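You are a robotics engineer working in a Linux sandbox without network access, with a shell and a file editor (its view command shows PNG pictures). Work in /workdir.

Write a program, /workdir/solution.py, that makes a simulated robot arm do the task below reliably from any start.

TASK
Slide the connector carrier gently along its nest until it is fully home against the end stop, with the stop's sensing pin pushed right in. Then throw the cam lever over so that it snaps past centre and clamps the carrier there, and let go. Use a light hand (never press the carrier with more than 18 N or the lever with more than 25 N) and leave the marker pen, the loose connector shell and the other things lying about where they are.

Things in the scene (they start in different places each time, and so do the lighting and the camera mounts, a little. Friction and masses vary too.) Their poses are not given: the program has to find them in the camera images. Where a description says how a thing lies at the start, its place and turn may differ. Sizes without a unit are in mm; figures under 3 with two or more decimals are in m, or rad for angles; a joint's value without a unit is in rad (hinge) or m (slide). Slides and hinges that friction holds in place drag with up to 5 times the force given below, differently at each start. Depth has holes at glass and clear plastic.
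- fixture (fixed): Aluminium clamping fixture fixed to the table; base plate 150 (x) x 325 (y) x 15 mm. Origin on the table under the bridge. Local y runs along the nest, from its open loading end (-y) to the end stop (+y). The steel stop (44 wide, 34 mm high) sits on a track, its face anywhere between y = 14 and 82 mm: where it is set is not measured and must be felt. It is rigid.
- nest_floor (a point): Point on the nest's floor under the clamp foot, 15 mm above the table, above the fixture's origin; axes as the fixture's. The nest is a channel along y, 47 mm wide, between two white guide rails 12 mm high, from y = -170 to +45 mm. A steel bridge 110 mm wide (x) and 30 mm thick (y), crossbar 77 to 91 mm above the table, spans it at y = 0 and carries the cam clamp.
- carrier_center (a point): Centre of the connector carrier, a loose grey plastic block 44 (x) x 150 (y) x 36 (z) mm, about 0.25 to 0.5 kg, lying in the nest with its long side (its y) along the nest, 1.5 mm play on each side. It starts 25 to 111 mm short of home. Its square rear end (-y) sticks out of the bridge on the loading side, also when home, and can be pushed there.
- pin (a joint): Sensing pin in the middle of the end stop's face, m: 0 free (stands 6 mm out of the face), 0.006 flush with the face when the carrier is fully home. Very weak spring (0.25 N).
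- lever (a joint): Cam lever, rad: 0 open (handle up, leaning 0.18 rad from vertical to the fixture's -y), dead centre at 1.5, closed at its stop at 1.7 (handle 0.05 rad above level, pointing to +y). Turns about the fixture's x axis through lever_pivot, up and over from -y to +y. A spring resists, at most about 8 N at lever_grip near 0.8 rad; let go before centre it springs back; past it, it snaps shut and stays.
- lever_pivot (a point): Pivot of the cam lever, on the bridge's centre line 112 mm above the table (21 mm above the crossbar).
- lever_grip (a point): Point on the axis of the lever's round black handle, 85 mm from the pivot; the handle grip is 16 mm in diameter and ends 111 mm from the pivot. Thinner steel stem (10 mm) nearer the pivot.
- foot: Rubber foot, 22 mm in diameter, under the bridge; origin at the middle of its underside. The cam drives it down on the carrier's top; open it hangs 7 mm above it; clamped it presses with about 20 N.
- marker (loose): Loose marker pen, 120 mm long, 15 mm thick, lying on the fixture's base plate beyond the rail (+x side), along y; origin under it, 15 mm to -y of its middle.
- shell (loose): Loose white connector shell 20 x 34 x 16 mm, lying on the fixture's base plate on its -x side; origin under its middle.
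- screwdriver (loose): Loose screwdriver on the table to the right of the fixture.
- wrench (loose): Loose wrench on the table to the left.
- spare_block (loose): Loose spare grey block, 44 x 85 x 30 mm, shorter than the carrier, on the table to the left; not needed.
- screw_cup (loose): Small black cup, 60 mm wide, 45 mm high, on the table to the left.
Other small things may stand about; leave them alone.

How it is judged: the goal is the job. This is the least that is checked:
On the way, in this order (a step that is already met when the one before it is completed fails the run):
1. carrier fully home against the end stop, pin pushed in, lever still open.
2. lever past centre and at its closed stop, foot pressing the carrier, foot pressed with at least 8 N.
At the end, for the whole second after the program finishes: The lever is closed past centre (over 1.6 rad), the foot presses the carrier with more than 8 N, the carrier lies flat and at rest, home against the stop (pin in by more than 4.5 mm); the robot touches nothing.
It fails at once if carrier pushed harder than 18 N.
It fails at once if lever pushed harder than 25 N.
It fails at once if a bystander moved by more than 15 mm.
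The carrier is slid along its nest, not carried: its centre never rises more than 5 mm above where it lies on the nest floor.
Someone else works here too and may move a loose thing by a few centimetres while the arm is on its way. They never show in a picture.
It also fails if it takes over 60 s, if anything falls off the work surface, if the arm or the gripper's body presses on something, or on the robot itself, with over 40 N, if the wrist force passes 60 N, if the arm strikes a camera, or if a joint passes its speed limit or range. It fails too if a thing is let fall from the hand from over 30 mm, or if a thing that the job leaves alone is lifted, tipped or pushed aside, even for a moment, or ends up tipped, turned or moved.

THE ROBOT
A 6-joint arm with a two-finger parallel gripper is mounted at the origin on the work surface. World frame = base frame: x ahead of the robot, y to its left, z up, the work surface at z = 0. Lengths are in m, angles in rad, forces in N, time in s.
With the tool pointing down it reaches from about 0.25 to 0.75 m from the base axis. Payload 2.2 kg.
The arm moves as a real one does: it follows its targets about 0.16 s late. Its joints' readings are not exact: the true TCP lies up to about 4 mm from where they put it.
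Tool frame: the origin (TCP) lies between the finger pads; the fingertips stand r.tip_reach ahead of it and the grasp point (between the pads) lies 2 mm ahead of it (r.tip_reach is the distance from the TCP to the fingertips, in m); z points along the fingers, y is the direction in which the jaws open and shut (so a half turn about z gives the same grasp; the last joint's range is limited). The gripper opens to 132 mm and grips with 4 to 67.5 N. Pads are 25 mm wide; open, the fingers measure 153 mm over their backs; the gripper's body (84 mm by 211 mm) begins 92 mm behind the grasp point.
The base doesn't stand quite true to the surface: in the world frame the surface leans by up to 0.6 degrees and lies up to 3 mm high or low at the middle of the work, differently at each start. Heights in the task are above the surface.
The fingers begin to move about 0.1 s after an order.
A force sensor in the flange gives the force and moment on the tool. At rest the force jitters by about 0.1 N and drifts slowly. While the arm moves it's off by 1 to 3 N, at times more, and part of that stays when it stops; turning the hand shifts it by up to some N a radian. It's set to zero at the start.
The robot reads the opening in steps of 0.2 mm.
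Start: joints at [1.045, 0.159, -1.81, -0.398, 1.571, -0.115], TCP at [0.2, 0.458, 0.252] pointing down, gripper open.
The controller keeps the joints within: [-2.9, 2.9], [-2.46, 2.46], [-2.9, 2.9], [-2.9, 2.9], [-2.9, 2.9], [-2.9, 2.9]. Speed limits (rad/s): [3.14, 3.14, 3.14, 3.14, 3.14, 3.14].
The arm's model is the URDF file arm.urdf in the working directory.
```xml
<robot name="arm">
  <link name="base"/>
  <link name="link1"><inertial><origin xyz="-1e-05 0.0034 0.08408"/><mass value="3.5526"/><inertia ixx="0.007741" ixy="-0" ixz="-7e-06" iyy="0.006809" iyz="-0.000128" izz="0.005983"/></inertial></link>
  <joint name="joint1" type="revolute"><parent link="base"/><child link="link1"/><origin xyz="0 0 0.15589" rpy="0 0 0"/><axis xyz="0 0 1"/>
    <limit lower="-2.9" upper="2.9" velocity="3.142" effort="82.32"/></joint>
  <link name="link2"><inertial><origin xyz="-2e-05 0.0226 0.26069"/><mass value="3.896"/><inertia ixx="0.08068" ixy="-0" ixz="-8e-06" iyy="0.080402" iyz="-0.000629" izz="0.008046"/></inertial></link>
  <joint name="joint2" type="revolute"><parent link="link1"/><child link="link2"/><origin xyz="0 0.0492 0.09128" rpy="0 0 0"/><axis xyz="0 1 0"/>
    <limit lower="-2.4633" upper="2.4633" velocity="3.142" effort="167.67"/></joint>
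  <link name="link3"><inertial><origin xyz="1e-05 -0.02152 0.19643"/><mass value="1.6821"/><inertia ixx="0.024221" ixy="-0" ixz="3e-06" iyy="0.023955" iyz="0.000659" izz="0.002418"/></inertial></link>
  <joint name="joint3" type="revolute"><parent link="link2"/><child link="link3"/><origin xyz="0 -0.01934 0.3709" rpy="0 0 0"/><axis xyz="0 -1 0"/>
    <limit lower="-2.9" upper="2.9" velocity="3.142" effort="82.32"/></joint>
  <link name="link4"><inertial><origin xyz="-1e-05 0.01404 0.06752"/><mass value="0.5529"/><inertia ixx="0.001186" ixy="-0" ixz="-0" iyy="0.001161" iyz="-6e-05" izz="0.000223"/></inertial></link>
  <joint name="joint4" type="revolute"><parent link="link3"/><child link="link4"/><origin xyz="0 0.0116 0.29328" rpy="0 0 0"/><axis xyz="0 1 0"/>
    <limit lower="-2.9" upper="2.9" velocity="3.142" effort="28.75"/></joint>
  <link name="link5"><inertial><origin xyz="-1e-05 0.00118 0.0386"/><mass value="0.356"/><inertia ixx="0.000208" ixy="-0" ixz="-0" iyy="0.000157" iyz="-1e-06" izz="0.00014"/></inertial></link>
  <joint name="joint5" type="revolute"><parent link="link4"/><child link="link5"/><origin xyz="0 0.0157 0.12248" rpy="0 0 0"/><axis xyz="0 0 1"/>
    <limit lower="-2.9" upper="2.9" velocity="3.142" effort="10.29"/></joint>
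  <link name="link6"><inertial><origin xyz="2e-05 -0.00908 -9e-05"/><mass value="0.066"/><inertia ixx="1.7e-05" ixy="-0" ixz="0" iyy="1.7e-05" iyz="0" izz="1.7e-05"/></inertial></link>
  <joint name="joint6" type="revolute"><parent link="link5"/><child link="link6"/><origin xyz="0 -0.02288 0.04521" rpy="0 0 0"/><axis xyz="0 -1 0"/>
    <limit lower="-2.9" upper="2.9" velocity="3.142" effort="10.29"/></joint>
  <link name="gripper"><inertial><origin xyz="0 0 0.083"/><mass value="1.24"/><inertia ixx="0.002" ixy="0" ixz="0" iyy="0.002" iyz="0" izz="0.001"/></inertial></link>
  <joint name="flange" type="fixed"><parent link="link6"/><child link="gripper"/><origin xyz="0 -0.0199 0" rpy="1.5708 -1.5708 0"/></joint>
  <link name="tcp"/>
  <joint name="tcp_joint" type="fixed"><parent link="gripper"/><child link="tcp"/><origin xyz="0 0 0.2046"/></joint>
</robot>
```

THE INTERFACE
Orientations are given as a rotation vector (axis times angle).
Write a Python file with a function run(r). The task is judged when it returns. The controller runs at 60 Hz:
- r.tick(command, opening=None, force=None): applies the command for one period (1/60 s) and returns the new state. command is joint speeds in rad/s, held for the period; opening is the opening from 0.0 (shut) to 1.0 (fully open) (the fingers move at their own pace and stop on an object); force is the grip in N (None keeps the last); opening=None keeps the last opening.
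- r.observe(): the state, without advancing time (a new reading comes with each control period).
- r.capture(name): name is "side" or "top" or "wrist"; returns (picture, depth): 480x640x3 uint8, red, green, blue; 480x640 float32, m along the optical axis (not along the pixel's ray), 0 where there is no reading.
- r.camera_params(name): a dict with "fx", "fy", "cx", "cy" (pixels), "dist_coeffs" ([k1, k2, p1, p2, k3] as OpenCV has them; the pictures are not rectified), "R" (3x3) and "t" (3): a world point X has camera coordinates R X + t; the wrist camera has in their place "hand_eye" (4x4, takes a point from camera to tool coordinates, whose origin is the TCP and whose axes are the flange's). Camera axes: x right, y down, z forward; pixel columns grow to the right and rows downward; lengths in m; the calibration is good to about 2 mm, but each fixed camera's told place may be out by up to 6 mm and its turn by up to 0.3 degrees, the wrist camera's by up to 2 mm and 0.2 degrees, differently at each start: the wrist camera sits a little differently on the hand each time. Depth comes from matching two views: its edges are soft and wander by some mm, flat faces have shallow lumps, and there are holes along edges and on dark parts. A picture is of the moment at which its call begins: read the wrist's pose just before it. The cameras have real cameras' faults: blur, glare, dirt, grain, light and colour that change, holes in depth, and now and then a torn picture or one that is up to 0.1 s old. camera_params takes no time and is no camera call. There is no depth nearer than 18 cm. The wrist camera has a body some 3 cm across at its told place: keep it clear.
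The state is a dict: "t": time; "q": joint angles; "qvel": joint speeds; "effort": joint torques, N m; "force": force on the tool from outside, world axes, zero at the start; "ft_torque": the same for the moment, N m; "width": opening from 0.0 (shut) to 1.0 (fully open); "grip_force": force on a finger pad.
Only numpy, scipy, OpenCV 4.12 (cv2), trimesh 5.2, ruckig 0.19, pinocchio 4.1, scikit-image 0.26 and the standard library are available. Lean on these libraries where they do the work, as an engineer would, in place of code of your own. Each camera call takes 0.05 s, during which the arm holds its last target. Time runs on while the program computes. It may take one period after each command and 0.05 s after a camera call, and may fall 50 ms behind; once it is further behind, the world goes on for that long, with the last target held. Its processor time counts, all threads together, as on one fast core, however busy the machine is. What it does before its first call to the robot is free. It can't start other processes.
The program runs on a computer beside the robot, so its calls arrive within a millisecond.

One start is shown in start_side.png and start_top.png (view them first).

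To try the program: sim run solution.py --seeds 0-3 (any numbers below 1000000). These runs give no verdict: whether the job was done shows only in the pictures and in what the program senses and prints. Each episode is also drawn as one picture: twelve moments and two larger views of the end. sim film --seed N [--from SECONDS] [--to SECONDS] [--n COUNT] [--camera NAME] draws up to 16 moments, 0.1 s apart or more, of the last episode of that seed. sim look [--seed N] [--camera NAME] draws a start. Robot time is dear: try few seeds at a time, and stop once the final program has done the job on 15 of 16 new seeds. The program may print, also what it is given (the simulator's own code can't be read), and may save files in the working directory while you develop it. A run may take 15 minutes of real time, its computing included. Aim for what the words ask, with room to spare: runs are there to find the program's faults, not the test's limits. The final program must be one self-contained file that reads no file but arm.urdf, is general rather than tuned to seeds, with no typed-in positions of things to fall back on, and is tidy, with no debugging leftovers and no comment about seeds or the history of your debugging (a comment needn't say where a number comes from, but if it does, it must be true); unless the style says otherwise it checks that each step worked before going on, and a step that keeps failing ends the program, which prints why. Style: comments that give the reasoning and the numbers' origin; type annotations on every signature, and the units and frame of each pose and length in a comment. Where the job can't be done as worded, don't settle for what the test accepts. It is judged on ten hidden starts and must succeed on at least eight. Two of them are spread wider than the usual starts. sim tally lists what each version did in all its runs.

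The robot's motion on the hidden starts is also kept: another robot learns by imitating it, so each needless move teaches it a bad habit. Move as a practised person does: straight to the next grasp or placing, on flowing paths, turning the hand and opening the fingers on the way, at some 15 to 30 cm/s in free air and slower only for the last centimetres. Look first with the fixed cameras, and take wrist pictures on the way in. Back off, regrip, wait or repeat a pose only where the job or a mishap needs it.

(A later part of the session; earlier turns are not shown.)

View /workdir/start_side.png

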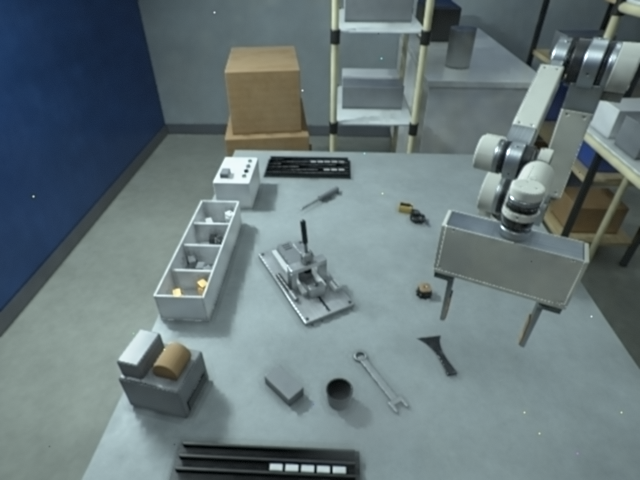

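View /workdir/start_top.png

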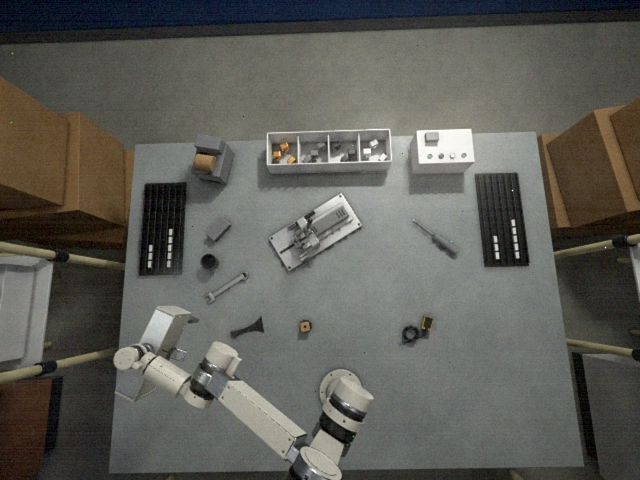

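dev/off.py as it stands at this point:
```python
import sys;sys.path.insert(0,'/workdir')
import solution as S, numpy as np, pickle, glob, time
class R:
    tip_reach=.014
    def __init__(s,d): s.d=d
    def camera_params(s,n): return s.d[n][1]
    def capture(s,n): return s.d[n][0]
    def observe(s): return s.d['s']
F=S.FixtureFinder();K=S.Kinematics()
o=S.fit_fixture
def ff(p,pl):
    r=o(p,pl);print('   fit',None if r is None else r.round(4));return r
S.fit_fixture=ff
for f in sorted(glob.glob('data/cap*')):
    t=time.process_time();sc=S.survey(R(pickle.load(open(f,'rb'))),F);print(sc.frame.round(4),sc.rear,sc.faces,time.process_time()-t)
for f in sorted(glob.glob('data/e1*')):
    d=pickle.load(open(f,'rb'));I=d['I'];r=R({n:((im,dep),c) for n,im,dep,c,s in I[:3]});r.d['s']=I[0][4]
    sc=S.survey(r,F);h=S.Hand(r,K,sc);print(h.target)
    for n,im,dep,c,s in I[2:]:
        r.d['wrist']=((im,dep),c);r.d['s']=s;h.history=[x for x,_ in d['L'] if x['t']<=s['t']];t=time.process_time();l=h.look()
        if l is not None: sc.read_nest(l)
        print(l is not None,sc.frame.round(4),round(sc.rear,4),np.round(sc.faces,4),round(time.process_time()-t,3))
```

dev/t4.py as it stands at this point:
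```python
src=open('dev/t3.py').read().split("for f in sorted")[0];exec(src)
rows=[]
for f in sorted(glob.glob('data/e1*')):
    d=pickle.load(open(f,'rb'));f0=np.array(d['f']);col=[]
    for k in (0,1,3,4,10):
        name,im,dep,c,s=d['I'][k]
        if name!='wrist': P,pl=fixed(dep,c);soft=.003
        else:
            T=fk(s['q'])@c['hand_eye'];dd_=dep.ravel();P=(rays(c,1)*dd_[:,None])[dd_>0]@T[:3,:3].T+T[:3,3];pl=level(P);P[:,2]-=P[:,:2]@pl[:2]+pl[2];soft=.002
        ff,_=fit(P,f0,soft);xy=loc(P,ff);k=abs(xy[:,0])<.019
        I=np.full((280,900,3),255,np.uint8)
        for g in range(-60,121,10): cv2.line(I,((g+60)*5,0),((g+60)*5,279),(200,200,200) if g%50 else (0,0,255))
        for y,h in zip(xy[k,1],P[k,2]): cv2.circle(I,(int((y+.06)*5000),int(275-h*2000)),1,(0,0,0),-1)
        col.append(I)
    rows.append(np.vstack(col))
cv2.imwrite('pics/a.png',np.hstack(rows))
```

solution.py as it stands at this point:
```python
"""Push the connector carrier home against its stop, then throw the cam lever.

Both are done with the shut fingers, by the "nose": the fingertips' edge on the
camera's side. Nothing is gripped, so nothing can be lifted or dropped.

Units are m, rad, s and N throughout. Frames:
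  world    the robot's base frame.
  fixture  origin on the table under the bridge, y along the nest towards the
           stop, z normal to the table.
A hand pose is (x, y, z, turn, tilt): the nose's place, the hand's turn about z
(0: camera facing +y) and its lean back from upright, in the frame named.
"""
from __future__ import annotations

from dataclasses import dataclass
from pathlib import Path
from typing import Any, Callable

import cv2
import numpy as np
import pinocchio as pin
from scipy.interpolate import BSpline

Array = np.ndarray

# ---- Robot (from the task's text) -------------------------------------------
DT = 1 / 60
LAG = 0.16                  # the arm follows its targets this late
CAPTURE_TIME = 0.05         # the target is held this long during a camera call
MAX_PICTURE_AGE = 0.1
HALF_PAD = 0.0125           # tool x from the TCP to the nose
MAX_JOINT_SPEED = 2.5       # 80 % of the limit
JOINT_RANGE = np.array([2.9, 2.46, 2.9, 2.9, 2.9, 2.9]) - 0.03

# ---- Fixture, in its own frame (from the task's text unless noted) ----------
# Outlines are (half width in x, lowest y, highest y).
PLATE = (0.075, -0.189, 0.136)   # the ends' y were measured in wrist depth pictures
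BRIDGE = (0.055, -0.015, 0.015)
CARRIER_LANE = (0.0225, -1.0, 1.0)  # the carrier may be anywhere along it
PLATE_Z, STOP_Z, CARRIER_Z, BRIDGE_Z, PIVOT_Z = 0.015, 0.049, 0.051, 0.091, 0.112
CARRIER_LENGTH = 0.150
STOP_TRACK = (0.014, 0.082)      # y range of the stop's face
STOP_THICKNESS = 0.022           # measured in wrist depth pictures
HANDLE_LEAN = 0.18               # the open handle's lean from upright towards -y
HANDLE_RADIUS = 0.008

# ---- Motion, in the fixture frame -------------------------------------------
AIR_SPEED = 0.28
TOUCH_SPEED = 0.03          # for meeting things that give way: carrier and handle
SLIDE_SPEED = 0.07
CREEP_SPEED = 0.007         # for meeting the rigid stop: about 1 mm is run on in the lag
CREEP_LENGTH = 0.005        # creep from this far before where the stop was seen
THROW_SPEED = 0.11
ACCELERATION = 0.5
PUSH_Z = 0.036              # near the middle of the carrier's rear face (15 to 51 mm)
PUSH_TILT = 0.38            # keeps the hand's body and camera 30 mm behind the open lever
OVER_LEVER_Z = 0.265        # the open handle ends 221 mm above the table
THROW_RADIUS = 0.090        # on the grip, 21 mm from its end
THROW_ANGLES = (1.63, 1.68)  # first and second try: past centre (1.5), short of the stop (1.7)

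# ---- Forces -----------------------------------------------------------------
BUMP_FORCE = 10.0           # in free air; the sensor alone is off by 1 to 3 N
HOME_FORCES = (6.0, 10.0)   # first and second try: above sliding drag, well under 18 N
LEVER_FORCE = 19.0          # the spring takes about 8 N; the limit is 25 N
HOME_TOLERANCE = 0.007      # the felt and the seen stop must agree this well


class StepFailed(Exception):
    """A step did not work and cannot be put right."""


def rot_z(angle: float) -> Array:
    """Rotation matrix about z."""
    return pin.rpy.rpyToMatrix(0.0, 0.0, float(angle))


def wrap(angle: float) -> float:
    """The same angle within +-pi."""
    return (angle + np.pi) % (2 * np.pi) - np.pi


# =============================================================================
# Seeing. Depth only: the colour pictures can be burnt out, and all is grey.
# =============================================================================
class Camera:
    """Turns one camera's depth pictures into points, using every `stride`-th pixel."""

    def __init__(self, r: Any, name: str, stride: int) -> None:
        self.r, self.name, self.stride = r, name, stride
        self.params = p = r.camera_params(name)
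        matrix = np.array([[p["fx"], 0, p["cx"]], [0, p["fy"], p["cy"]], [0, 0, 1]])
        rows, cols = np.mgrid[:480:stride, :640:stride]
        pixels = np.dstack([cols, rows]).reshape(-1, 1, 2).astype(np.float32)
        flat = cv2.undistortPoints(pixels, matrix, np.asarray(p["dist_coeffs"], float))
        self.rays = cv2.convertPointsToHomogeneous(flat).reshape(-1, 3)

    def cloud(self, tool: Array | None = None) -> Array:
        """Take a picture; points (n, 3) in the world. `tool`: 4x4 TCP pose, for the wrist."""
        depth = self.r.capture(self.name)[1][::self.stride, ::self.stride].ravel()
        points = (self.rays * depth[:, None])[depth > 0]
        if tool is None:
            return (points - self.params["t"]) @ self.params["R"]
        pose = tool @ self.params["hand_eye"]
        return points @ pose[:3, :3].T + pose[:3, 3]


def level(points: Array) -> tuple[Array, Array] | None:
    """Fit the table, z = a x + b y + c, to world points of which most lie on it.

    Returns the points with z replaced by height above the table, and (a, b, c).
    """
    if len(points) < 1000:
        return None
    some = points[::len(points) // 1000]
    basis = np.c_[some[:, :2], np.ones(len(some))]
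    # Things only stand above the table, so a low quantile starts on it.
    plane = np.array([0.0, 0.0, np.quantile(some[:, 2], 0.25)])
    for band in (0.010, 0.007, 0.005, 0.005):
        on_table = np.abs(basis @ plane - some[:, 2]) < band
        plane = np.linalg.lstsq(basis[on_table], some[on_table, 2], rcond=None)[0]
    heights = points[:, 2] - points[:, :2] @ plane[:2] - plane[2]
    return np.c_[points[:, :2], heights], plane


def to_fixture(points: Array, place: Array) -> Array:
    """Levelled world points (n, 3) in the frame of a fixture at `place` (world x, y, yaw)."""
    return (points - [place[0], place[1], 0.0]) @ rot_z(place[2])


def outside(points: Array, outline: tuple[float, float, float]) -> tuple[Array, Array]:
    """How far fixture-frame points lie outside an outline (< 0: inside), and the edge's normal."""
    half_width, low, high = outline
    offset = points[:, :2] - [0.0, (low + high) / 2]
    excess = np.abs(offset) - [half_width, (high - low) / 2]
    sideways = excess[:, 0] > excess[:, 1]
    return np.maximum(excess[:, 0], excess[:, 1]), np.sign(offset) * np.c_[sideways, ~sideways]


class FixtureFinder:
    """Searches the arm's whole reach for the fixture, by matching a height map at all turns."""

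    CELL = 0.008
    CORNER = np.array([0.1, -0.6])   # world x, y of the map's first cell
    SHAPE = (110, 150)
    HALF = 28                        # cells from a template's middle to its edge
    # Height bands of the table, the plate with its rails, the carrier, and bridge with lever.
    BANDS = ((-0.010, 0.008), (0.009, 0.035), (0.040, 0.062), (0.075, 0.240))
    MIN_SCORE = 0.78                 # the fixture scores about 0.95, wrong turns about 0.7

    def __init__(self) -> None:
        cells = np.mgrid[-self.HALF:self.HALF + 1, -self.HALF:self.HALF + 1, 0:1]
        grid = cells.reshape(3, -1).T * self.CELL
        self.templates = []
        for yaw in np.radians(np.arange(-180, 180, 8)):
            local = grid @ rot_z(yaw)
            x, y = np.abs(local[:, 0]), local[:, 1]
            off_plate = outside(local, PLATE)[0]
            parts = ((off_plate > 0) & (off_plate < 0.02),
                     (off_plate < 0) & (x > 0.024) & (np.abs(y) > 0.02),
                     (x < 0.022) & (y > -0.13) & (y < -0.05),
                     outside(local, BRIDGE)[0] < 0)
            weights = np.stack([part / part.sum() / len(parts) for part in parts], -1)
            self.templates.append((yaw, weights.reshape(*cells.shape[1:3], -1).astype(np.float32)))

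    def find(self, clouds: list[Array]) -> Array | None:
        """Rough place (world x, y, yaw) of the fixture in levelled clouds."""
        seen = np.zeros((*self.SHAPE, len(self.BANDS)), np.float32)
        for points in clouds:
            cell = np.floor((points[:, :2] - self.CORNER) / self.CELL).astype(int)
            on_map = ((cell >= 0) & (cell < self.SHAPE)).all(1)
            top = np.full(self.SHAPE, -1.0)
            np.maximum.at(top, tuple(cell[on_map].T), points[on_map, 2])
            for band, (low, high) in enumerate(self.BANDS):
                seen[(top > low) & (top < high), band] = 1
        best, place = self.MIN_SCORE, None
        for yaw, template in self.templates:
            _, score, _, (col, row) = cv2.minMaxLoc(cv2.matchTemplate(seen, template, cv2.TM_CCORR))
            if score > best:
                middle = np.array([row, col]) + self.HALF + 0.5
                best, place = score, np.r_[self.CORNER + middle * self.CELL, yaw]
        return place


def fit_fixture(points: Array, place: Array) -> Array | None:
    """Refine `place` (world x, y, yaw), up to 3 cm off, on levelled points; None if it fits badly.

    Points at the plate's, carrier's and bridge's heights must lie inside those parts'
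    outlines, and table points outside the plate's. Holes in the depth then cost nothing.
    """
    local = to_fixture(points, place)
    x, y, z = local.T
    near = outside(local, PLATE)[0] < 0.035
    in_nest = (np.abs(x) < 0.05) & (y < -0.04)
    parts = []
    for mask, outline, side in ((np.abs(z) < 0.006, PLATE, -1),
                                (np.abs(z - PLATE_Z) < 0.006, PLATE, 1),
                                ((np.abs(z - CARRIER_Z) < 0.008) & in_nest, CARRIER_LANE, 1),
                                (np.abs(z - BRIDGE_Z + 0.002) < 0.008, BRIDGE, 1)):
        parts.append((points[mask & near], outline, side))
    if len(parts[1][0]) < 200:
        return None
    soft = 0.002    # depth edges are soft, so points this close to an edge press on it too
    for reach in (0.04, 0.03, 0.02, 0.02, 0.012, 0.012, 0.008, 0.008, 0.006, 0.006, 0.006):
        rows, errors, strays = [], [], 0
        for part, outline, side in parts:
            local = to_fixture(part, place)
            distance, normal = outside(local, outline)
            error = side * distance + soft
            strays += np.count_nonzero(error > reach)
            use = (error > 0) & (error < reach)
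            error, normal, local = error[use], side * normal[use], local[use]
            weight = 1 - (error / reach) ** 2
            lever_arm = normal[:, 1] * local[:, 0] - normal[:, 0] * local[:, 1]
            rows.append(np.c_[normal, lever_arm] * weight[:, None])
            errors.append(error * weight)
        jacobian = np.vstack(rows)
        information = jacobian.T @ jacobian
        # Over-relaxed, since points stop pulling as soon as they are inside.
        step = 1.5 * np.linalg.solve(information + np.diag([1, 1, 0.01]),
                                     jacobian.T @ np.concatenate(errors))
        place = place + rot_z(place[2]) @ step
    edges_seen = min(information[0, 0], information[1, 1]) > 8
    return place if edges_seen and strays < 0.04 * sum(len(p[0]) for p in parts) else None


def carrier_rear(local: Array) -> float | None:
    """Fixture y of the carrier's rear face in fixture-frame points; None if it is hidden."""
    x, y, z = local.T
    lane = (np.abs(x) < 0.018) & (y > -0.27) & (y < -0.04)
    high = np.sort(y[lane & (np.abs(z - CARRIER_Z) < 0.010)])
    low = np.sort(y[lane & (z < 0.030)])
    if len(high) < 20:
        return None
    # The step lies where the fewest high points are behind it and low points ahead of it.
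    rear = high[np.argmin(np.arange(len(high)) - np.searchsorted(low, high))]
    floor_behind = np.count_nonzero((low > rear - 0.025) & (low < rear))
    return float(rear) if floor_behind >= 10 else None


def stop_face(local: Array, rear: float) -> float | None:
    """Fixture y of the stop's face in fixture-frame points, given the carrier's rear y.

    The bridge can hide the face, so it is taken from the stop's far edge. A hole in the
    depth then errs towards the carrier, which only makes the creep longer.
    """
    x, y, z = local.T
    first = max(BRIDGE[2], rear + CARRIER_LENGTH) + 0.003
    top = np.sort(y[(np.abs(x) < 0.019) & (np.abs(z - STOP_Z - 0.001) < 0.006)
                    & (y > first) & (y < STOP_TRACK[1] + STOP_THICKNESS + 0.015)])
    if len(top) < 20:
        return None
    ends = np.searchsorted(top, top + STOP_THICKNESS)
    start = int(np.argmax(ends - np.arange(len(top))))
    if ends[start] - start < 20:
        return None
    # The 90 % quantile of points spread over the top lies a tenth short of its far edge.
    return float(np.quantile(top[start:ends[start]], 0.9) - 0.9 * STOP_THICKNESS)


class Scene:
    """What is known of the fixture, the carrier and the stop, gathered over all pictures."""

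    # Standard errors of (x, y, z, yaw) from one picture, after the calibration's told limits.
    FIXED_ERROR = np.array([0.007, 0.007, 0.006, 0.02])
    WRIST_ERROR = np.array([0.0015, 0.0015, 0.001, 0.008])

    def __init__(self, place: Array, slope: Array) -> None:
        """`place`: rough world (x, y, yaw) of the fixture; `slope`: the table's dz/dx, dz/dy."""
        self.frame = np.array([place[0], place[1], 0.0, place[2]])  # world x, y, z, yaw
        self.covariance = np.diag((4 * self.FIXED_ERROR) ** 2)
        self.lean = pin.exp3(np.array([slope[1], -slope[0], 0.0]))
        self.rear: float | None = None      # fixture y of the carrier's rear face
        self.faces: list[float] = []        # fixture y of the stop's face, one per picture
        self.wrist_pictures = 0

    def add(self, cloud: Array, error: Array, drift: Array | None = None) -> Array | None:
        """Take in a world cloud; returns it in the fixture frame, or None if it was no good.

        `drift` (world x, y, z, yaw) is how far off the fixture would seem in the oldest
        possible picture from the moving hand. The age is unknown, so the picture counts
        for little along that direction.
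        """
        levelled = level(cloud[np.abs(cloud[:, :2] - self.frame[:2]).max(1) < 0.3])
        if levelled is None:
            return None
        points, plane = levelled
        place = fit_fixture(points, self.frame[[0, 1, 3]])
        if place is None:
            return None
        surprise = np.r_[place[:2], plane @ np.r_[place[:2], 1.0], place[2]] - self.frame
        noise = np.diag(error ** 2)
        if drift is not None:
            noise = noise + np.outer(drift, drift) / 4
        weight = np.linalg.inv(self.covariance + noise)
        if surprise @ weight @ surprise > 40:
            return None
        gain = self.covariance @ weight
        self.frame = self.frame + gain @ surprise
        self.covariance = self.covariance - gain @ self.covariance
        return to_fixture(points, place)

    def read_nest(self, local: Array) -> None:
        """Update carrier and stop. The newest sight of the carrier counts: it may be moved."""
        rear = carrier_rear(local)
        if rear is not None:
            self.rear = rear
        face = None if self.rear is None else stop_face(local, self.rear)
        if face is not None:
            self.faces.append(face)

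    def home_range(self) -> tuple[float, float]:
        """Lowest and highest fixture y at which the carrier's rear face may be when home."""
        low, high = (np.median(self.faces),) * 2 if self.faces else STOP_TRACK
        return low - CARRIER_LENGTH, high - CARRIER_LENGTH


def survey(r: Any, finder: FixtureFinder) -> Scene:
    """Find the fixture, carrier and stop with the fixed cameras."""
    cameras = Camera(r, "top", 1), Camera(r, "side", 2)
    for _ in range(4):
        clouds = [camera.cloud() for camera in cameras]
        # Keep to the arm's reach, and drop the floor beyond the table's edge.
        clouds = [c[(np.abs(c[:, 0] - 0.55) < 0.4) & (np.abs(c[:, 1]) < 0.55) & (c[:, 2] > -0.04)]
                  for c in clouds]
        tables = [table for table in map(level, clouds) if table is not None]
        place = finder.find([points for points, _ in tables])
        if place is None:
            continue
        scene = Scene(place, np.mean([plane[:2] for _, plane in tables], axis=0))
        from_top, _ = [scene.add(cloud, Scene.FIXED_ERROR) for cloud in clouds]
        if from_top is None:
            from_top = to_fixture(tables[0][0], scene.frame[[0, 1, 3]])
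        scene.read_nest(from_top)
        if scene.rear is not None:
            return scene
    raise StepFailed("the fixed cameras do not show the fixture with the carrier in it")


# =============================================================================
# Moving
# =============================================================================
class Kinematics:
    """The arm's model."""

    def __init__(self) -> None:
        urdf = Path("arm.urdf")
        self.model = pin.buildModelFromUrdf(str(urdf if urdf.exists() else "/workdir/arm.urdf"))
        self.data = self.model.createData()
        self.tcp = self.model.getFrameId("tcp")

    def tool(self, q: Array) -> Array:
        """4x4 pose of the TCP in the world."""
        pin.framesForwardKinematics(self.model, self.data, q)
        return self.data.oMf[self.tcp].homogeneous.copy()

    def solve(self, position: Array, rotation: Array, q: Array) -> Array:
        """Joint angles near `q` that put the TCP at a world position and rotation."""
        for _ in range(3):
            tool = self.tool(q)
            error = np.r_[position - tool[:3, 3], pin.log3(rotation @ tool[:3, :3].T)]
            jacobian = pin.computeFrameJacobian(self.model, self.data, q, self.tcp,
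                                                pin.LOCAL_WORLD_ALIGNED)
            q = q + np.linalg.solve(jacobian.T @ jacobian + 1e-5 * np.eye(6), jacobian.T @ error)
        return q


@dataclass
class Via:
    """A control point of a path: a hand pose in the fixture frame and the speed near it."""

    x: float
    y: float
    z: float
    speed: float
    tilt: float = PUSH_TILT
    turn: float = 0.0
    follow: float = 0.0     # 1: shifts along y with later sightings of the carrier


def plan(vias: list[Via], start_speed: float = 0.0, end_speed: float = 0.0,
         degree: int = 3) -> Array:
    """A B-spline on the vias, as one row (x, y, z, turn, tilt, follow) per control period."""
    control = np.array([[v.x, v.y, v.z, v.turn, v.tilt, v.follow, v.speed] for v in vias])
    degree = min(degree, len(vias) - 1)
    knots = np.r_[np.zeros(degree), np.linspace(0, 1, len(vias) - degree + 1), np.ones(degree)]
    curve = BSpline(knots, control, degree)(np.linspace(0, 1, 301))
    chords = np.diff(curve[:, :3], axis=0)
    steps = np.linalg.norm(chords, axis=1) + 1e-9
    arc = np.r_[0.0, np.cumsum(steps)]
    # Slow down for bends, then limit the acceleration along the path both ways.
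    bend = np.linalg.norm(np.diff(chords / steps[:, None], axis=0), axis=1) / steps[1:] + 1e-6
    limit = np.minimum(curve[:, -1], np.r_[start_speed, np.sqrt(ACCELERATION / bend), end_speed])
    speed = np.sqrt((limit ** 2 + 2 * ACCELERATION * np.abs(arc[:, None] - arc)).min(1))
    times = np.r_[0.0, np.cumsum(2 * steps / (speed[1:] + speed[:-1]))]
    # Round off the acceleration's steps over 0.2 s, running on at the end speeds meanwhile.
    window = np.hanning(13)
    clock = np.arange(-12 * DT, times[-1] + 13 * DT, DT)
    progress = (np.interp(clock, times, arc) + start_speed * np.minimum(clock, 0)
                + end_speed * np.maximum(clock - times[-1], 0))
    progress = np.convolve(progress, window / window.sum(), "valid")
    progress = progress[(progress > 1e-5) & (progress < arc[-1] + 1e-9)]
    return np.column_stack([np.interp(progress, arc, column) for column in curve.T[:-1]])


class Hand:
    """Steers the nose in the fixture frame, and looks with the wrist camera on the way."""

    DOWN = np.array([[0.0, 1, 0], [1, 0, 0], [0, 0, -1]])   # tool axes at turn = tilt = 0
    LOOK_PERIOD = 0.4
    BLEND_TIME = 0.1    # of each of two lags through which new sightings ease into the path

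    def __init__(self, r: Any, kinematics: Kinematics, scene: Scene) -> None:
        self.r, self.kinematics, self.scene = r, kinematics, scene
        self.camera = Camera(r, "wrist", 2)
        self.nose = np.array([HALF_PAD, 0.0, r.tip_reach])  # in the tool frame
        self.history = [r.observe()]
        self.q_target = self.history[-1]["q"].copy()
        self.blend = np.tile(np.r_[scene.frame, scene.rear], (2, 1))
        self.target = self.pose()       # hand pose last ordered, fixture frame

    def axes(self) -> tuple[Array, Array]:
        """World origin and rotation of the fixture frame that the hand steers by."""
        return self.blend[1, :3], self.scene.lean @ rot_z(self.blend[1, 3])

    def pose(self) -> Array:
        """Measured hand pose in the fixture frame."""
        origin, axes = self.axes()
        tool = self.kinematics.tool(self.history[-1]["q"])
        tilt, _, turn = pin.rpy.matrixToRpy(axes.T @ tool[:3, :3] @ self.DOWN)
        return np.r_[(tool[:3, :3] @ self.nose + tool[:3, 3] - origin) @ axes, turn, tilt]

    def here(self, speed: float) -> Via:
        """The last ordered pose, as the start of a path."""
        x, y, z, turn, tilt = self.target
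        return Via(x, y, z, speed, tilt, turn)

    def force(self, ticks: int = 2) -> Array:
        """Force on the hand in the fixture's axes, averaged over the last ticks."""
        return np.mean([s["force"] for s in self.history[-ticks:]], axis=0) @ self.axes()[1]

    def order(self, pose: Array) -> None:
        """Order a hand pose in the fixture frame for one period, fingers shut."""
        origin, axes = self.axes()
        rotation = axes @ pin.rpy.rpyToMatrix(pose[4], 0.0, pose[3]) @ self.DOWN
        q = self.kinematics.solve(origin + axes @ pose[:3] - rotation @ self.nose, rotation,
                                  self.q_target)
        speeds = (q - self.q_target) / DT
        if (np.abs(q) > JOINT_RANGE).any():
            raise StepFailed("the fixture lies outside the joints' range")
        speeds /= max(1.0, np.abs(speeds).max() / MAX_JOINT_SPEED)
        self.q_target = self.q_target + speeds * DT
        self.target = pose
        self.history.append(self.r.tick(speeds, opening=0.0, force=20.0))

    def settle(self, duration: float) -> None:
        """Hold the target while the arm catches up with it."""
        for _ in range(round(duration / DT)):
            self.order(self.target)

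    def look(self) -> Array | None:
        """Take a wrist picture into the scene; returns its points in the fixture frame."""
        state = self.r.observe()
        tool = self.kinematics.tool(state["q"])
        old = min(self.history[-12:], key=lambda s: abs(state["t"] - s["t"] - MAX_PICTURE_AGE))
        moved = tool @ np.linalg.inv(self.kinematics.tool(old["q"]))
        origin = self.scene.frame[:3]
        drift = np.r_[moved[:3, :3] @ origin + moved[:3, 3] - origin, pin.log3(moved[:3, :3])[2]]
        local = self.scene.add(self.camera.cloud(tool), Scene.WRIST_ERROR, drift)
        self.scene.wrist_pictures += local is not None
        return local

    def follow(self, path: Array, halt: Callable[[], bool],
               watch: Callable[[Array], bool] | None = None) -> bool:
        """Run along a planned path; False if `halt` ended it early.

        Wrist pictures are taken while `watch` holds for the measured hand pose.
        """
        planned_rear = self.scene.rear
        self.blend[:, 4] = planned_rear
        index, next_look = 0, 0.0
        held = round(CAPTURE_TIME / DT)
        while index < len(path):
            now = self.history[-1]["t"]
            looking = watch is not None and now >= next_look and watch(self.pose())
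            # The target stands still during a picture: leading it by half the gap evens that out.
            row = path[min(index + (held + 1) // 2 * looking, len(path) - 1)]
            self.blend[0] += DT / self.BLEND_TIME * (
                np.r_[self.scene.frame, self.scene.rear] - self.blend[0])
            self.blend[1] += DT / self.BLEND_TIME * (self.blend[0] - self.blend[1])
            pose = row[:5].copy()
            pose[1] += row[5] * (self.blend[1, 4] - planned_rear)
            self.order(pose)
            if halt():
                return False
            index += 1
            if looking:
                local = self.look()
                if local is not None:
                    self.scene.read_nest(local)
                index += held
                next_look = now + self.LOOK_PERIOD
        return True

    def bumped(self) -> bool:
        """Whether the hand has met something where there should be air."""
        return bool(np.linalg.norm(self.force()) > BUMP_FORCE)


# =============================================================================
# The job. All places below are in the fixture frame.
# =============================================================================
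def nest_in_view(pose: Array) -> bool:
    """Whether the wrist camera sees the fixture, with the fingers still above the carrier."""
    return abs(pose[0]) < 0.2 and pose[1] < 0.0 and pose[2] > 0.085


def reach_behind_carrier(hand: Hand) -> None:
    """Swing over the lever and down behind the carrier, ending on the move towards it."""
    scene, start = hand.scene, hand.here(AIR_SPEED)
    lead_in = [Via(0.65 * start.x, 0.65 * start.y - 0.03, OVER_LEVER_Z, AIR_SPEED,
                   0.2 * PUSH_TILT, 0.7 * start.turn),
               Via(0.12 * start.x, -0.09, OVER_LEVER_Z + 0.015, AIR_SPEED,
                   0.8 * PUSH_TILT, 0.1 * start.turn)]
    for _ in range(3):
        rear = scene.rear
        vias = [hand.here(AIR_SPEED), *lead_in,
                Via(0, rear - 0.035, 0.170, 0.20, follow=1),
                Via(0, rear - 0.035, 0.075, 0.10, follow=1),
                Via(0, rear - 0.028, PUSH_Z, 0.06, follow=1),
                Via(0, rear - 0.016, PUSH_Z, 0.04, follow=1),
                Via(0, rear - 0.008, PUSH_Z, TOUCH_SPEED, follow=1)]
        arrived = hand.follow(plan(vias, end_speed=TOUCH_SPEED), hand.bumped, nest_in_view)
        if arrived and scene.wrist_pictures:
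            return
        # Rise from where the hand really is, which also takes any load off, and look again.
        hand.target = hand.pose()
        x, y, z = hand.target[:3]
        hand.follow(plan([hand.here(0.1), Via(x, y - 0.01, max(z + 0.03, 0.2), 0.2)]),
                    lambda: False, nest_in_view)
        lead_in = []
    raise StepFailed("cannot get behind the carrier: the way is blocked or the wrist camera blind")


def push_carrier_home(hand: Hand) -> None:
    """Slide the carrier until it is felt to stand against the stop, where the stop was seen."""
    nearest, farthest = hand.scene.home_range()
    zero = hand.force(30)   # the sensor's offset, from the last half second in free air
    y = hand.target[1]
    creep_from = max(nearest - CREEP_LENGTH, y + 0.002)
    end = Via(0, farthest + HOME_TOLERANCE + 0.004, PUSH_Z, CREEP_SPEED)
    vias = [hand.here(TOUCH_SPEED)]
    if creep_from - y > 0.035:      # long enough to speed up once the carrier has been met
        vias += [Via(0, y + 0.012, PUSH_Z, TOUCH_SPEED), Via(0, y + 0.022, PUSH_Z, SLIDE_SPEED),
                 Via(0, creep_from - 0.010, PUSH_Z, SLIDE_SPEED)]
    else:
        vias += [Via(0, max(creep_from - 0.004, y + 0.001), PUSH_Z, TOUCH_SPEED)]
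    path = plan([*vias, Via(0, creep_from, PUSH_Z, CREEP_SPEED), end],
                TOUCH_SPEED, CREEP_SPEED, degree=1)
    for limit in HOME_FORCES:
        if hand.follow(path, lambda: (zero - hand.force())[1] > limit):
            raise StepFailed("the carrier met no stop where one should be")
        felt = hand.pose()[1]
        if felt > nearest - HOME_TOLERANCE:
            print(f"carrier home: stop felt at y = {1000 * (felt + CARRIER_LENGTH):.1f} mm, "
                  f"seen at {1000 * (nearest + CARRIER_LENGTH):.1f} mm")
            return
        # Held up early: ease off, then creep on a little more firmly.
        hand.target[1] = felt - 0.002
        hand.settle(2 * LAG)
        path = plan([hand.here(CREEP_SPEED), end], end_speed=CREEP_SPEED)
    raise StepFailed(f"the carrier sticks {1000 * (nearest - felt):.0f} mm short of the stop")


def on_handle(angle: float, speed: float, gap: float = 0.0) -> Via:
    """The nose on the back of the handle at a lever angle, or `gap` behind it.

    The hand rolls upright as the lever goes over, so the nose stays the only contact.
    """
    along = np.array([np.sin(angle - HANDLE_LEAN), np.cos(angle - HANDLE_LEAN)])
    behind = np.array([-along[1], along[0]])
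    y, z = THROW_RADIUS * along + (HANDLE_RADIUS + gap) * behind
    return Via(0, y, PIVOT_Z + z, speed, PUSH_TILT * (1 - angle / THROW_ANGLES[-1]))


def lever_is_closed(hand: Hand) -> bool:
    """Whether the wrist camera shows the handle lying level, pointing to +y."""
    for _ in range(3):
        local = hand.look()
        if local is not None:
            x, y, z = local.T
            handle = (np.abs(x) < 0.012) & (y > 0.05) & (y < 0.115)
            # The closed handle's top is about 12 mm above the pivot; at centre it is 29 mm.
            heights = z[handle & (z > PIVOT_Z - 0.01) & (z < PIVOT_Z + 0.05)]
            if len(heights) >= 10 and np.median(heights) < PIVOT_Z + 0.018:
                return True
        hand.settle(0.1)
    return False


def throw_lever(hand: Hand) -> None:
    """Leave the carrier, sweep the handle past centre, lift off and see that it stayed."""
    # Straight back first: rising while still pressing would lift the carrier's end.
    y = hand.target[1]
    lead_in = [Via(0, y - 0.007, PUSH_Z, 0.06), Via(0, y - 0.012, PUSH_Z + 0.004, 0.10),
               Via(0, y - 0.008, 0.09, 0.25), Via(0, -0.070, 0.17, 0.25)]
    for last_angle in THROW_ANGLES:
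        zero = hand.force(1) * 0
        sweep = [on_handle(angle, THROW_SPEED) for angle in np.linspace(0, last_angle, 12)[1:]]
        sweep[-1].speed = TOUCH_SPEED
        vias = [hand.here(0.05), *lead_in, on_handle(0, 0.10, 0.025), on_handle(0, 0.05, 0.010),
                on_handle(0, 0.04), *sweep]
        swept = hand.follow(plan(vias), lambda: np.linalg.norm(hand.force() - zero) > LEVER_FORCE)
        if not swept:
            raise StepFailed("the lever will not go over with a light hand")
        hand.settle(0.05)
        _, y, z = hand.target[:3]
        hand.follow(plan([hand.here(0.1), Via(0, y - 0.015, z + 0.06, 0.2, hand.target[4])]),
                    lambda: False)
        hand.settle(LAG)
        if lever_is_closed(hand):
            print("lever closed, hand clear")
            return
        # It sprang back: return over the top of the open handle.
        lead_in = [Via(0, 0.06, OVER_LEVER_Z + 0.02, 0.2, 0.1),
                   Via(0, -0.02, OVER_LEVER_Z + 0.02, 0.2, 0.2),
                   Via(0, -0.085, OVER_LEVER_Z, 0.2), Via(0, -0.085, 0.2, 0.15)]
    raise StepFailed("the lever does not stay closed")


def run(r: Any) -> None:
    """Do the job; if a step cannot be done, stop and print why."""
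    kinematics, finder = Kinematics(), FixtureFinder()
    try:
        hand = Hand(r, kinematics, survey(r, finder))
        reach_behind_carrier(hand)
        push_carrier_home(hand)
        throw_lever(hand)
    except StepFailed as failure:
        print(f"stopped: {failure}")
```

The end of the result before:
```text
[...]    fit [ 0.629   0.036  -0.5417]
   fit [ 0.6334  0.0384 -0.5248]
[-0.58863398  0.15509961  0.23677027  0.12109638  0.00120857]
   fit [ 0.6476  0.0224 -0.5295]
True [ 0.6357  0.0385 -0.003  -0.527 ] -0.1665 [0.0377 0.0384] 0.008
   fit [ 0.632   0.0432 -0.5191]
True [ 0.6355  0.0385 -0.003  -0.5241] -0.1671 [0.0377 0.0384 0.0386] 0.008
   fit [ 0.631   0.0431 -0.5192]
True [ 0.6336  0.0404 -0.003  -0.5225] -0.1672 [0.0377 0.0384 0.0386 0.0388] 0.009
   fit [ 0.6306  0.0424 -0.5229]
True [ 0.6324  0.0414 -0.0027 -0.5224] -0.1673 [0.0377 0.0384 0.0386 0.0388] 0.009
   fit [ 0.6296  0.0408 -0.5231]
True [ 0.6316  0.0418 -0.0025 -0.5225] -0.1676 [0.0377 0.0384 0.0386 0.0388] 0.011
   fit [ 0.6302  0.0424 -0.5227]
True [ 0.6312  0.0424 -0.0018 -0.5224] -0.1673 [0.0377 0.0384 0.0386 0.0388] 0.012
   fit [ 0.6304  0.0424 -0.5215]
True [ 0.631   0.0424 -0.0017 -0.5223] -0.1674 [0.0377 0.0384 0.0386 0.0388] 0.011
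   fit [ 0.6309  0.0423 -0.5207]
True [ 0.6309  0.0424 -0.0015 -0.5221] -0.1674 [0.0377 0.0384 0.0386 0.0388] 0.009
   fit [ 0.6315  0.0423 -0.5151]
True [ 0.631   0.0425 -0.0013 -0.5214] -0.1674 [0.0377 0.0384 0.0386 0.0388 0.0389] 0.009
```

```bash
cd /workdir; python3 - <<'E'
s=open('solution.py').read()
s=s.replace("from scipy.interpolate import BSpline\n","from scipy.interpolate import BSpline\nfrom scipy.optimize import lsq_linear\n")
s=s.replace("        self.covariance = np.diag((4 * self.FIXED_ERROR) ** 2)\n","        self.sightings: list[tuple[Array, Array, Array]] = []   # frame, error, drift\n")
a=s.index("    def add(self, cloud");b=s.index("    def read_nest")
s=s[:a]+'''    def add(self, cloud: Array, error: Array, drift: Array) -> Array | None:
        """Take in a world cloud; returns it in the fixture frame, or None if it was no good.

        `drift` (world x, y, z, yaw) is how far off the fixture would seem if the picture
        were as old as it can be: zero for a camera at rest.
        """
        levelled = level(cloud[np.abs(cloud[:, :2] - self.frame[:2]).max(1) < 0.3])
        if levelled is None:
            return None
        points, plane = levelled
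        place = fit_fixture(points, self.frame[[0, 1, 3]])
        if place is None:
            return None
        height = plane @ np.r_[place[:2], 1.0]
        self.sightings.append((np.r_[place[:2], height, place[2]], error, drift))
        self.frame = self.fuse()
        return to_fixture(points, place)

    def fuse(self) -> Array:
        """The frame that best explains all sightings, solved along with each picture's age.

        Ages run from 0 to 1 (the oldest) and are drawn to 0, as most pictures are fresh.
        Sightings that still disagree, such as torn pictures, are weighted down.
        """
        frames, errors, drifts = map(np.array, zip(*self.sightings))
        count = len(frames)
        model = np.c_[np.tile(np.eye(4), (count, 1)),
                      np.repeat(np.eye(count), 4, axis=0) * drifts.reshape(-1, 1)]
        fresh = np.c_[np.zeros((count, 4)), 2 * np.eye(count)]
        bounds = np.r_[np.full(4, -np.inf), np.zeros(count)], np.r_[np.full(4, np.inf), np.ones(count)]
        trust = np.ones((count, 1))
        for _ in range(3):
            weights = (trust / errors).ravel()
            solution = lsq_linear(np.vstack([model * weights[:, None], fresh]),
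                                  np.r_[frames.ravel() * weights, np.full(count, -2.0)],
                                  bounds, method="bvls").x
            misfit = ((model @ solution).reshape(-1, 4) - frames) / errors
            trust = 1 / np.sqrt(1 + (misfit ** 2).sum(1, keepdims=True) / 9)
        return solution[:4]

'''+s[b:]
s=s.replace("scene.add(cloud, Scene.FIXED_ERROR)","scene.add(cloud, Scene.FIXED_ERROR, np.zeros(4))")
s=s.replace("        zero = hand.force(1) * 0\n","").replace("np.linalg.norm(hand.force() - zero) > LEVER","np.linalg.norm(hand.force()) > LEVER")
open('solution.py','w').write(s)
E
OMP_NUM_THREADS=1 OPENBLAS_NUM_THREADS=1 python3 dev/off.py | grep -v fit | tail -20
cat > dev/geo.py <<'E'
import sys;sys.path.insert(0,'/workdir')
import solution as S, numpy as np, time, cv2
K=S.Kinematics()
class R:
    tip_reach=.014
    def __init__(s): s.q=np.array([1.045,.159,-1.81,-.398,1.571,-.115]);s.t=0;s.F=np.zeros(3);s.Q=[];s.V=[]
    def camera_params(s,n): return dict(fx=300,fy=300,cx=320,cy=240,dist_coeffs=np.zeros(5),hand_eye=np.eye(4))
    def observe(s): return dict(q=s.q.copy(),t=s.t,force=s.F)
    def tick(s,v,opening,force):
        s.q=s.q+v/60;s.t+=1/60;s.Q.append(s.q);s.V.append(v);p=h.pose();P.append(p)
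        s.F=h.axes()[1]@[0,-8.*(p[1]>face-.15 and p[2]<.04),0];return s.observe()
S.Hand.look=lambda s:None;S.lever_is_closed=lambda h:True;S.nest_in_view=lambda p:False
lev=np.array([[0,-np.sin(.18)*l,.112+np.cos(.18)*l] for l in np.linspace(0,.111,12)])
def boxd(p,c,hf): return np.linalg.norm(np.maximum(abs(p-c)-hf,0),axis=1).min()
img=np.full((700,1400,3),255,np.uint8)
for x,y,yaw,face in [(.55,.1,0,.082),(.63,.04,-.6,.014),(.55,0,.6,.05),(.66,0,.8,.082),(.45,.15,-.8,.082),(.45,-.1,.5,.03),(.66,-.1,.6,.014)]:
    r=R();sc=S.Scene(np.array([x,y,yaw]),np.zeros(2));sc.rear=-.165;sc.faces=[face];sc.wrist_pictures=1;h=S.Hand(r,K,sc);P=[];t=time.process_time()
    S.reach_behind_carrier(h);t1=r.t;S.push_carrier_home(h);t2=r.t;S.throw_lever(h);cpu=(time.process_time()-t)/len(P)
    P=np.array(P);o,A=h.axes();cl=[]
    for q,p in zip(r.Q,P):
        if p[1]>-.06 and len(cl)>t2*60: break
        T=K.tool(q);l=(lev@A.T+o-T[:3,3])@T[:3,:3]
        cl.append([boxd(l,[0,0,-.15],[.042,.106,.06]),boxd(l,[0,0,-.04],[.0125,.012,.054]),np.linalg.norm(l-[.085,.005,-.185],axis=1).min()-.015])
    v=np.linalg.norm(np.diff(P[:,:3],axis=0),axis=1)*60
    print((x,y,yaw),'clear',(np.min(cl,0)*1000-8).round(),'t',round(t1,1),round(t2,1),round(r.t,1),'qmax',abs(np.array(r.Q)).max(0).round(2),'v',abs(np.array(r.V)).max().round(2),v.max().round(3),'cpu',round(cpu*1e3,2))
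    cv2.polylines(img,[np.c_[400+P[:,1]*1500,480-P[:,2]*1500].astype(np.int32)],False,(0,0,0))
    cv2.polylines(img,[np.c_[np.arange(len(v))*2,690-v*600].astype(np.int32)],False,(255,0,0)) if face==.082 and yaw==0 else 0
cv2.polylines(img,[np.c_[400+lev[:,1]*1500,480-lev[:,2]*1500].astype(np.int32)],False,(0,0,255),24);cv2.rectangle(img,(400-247,480-76),(400-22,480-22),(0,150,0))
cv2.imwrite('pics/a.png',img)
E
python3 dev/geo.py
```

View /workdir/pics/a.png

```text
[-0.26907135  0.41469697  0.23352139 -0.58812141 -0.00727829]
True [5.434e-01 1.070e-01 3.000e-04 1.905e-01] -0.1592 [0.0726 0.0767] 0.009
True [ 5.448e-01  1.050e-01 -2.000e-04  1.955e-01] -0.1592 [0.0726 0.0767 0.075 ] 0.009
True [0.5383 0.1106 0.0012 0.1867] -0.1621 [0.0726 0.0767 0.075  0.0742] 0.01
True [0.5382 0.11   0.0011 0.1877] -0.1599 [0.0726 0.0767 0.075  0.0742] 0.01
True [0.5377 0.1102 0.0016 0.1867] -0.1603 [0.0726 0.0767 0.075  0.0742] 0.011
True [0.5375 0.1102 0.002  0.1867] -0.1603 [0.0726 0.0767 0.075  0.0742] 0.012
True [0.5374 0.1101 0.0021 0.1873] -0.1599 [0.0726 0.0767 0.075  0.0742] 0.011
True [0.5374 0.1101 0.0022 0.1875] -0.1599 [0.0726 0.0767 0.075  0.0742 0.0762] 0.01
True [0.5374 0.1101 0.0023 0.1882] -0.1599 [0.0726 0.0767 0.075  0.0742 0.0762 0.0752] 0.009
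[-0.58895521  0.15403069  0.2368034   0.12294436  0.00120857]
True [ 0.6375  0.036  -0.003  -0.5276] -0.1665 [0.0377 0.0385] 0.008
True [ 0.6326  0.0426 -0.0028 -0.5232] -0.1671 [0.0377 0.0385 0.0386] 0.009
True [ 0.632   0.0429 -0.0024 -0.5219] -0.1672 [0.0377 0.0385 0.0386 0.0388] 0.009
True [ 0.6316  0.0428 -0.002  -0.522 ] -0.1673 [0.0377 0.0385 0.0386 0.0388] 0.01
True [ 0.6312  0.0426 -0.002  -0.5222] -0.1676 [0.0377 0.0385 0.0386 0.0388] 0.011
True [ 0.631   0.0426 -0.0016 -0.5223] -0.1673 [0.0377 0.0385 0.0386 0.0388] 0.012
True [ 0.6309  0.0425 -0.0014 -0.5222] -0.1674 [0.0377 0.0385 0.0386 0.0388] 0.012
True [ 0.6309  0.0424 -0.0013 -0.522 ] -0.1674 [0.0377 0.0385 0.0386 0.0388] 0.011
True [ 0.6309  0.0424 -0.0012 -0.5212] -0.1674 [0.0377 0.0385 0.0386 0.0388 0.0389] 0.01
carrier home: stop felt at y = 82.3 mm, seen at 82.0 mm
lever closed, hand clear
(0.55, 0.1, 0) clear [57. 38. 38.] t 4.5 7.2 11.5 qmax [1.05 0.69 2.05 0.92 1.94 2.06] v 0.96 0.28 cpu 0.1
carrier home: stop felt at y = 14.3 mm, seen at 14.0 mm
lever closed, hand clear
(0.63, 0.04, -0.6) clear [ 76.  37. 102.] t 4.5 6.5 10.9 qmax [1.05 0.73 2.11 1.25 1.95 1.52] v 0.75 0.28 cpu 0.1
carrier home: stop felt at y = 50.3 mm, seen at 50.0 mm
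lever closed, hand clear
(0.55, 0, 0.6) clear [71. 23. 67.] t 4.9 7.2 11.5 qmax [1.05 1.06 2.02 0.75 1.81 2.62] v 1.12 0.28 cpu 0.1
Traceback (most recent call last):
  File "/workdir/dev/geo.py", line 18, in <module>
    S.reach_behind_carrier(h);t1=r.t;S.push_carrier_home(h);t2=r.t;S.throw_lever(h);cpu=(time.process_time()-t)/len(P)
    ~~~~~~~~~~~~~~~~~~~~~~^^^
  File "/workdir/solution.py", line 547, in reach_behind_carrier
    arrived = hand.follow(plan(vias, end_speed=TOUCH_SPEED), hand.bumped, nest_in_view)
  File "/workdir/solution.py", line 507, in follow
    self.order(pose)
    ~~~~~~~~~~^^^^^^
  File "/workdir/solution.py", line 464, in order
    raise StepFailed("the fixture lies outside the joints' range")
solution.StepFailed: the fixture lies outside the joints' range
```

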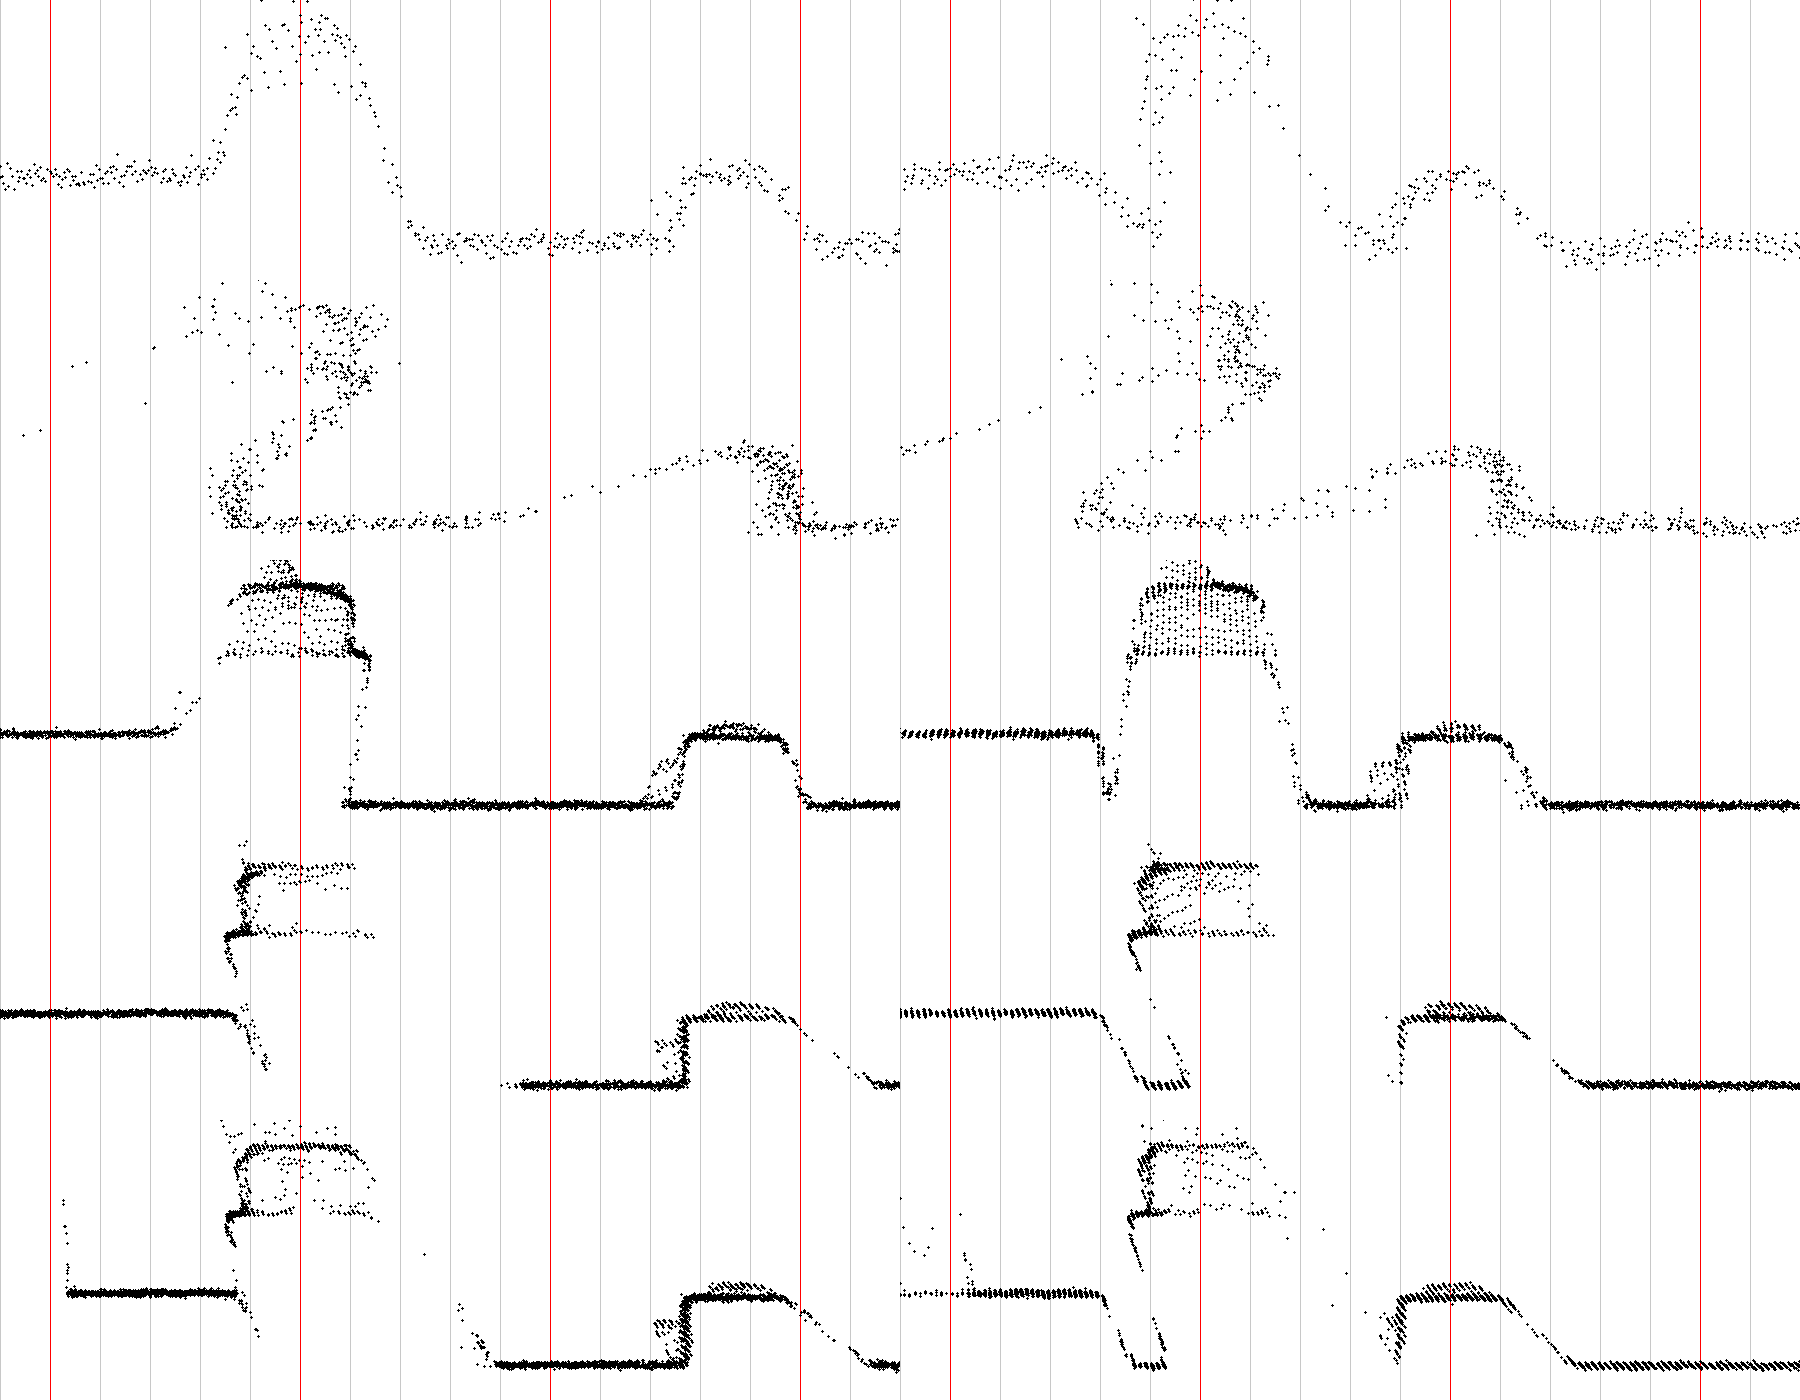

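```bash
cd /workdir; time (for s in $(seq 10 45); do sim look --seed $s --camera top; done) | tail -2; ls pics | head -60
```

```text
picture: /workdir/pics/look_35.png
picture: /workdir/pics/look_36.png
a.png
b.png
film_7_0.png
film_8_4.png
h.png
h0.png
h1.png
i0.png
i1.png
look_1.png
look_10.png
look_11.png
look_12.png
look_13.png
look_14.png
look_15.png
look_16.png
look_17.png
look_18.png
look_19.png
look_2.png
look_20.png
look_21.png
look_22.png
look_23.png
look_24.png
look_25.png
look_26.png
look_27.png
look_28.png
look_29.png
look_3.png
look_30.png
look_31.png
look_32.png
look_33.png
look_34.png
look_35.png
look_36.png
look_4.png
look_5.png
look_6.png
look_7.png
look_8.png
look_9.png
w.png

real	1m1.795s
user	0m0.798s
sys	0m0.187s
```

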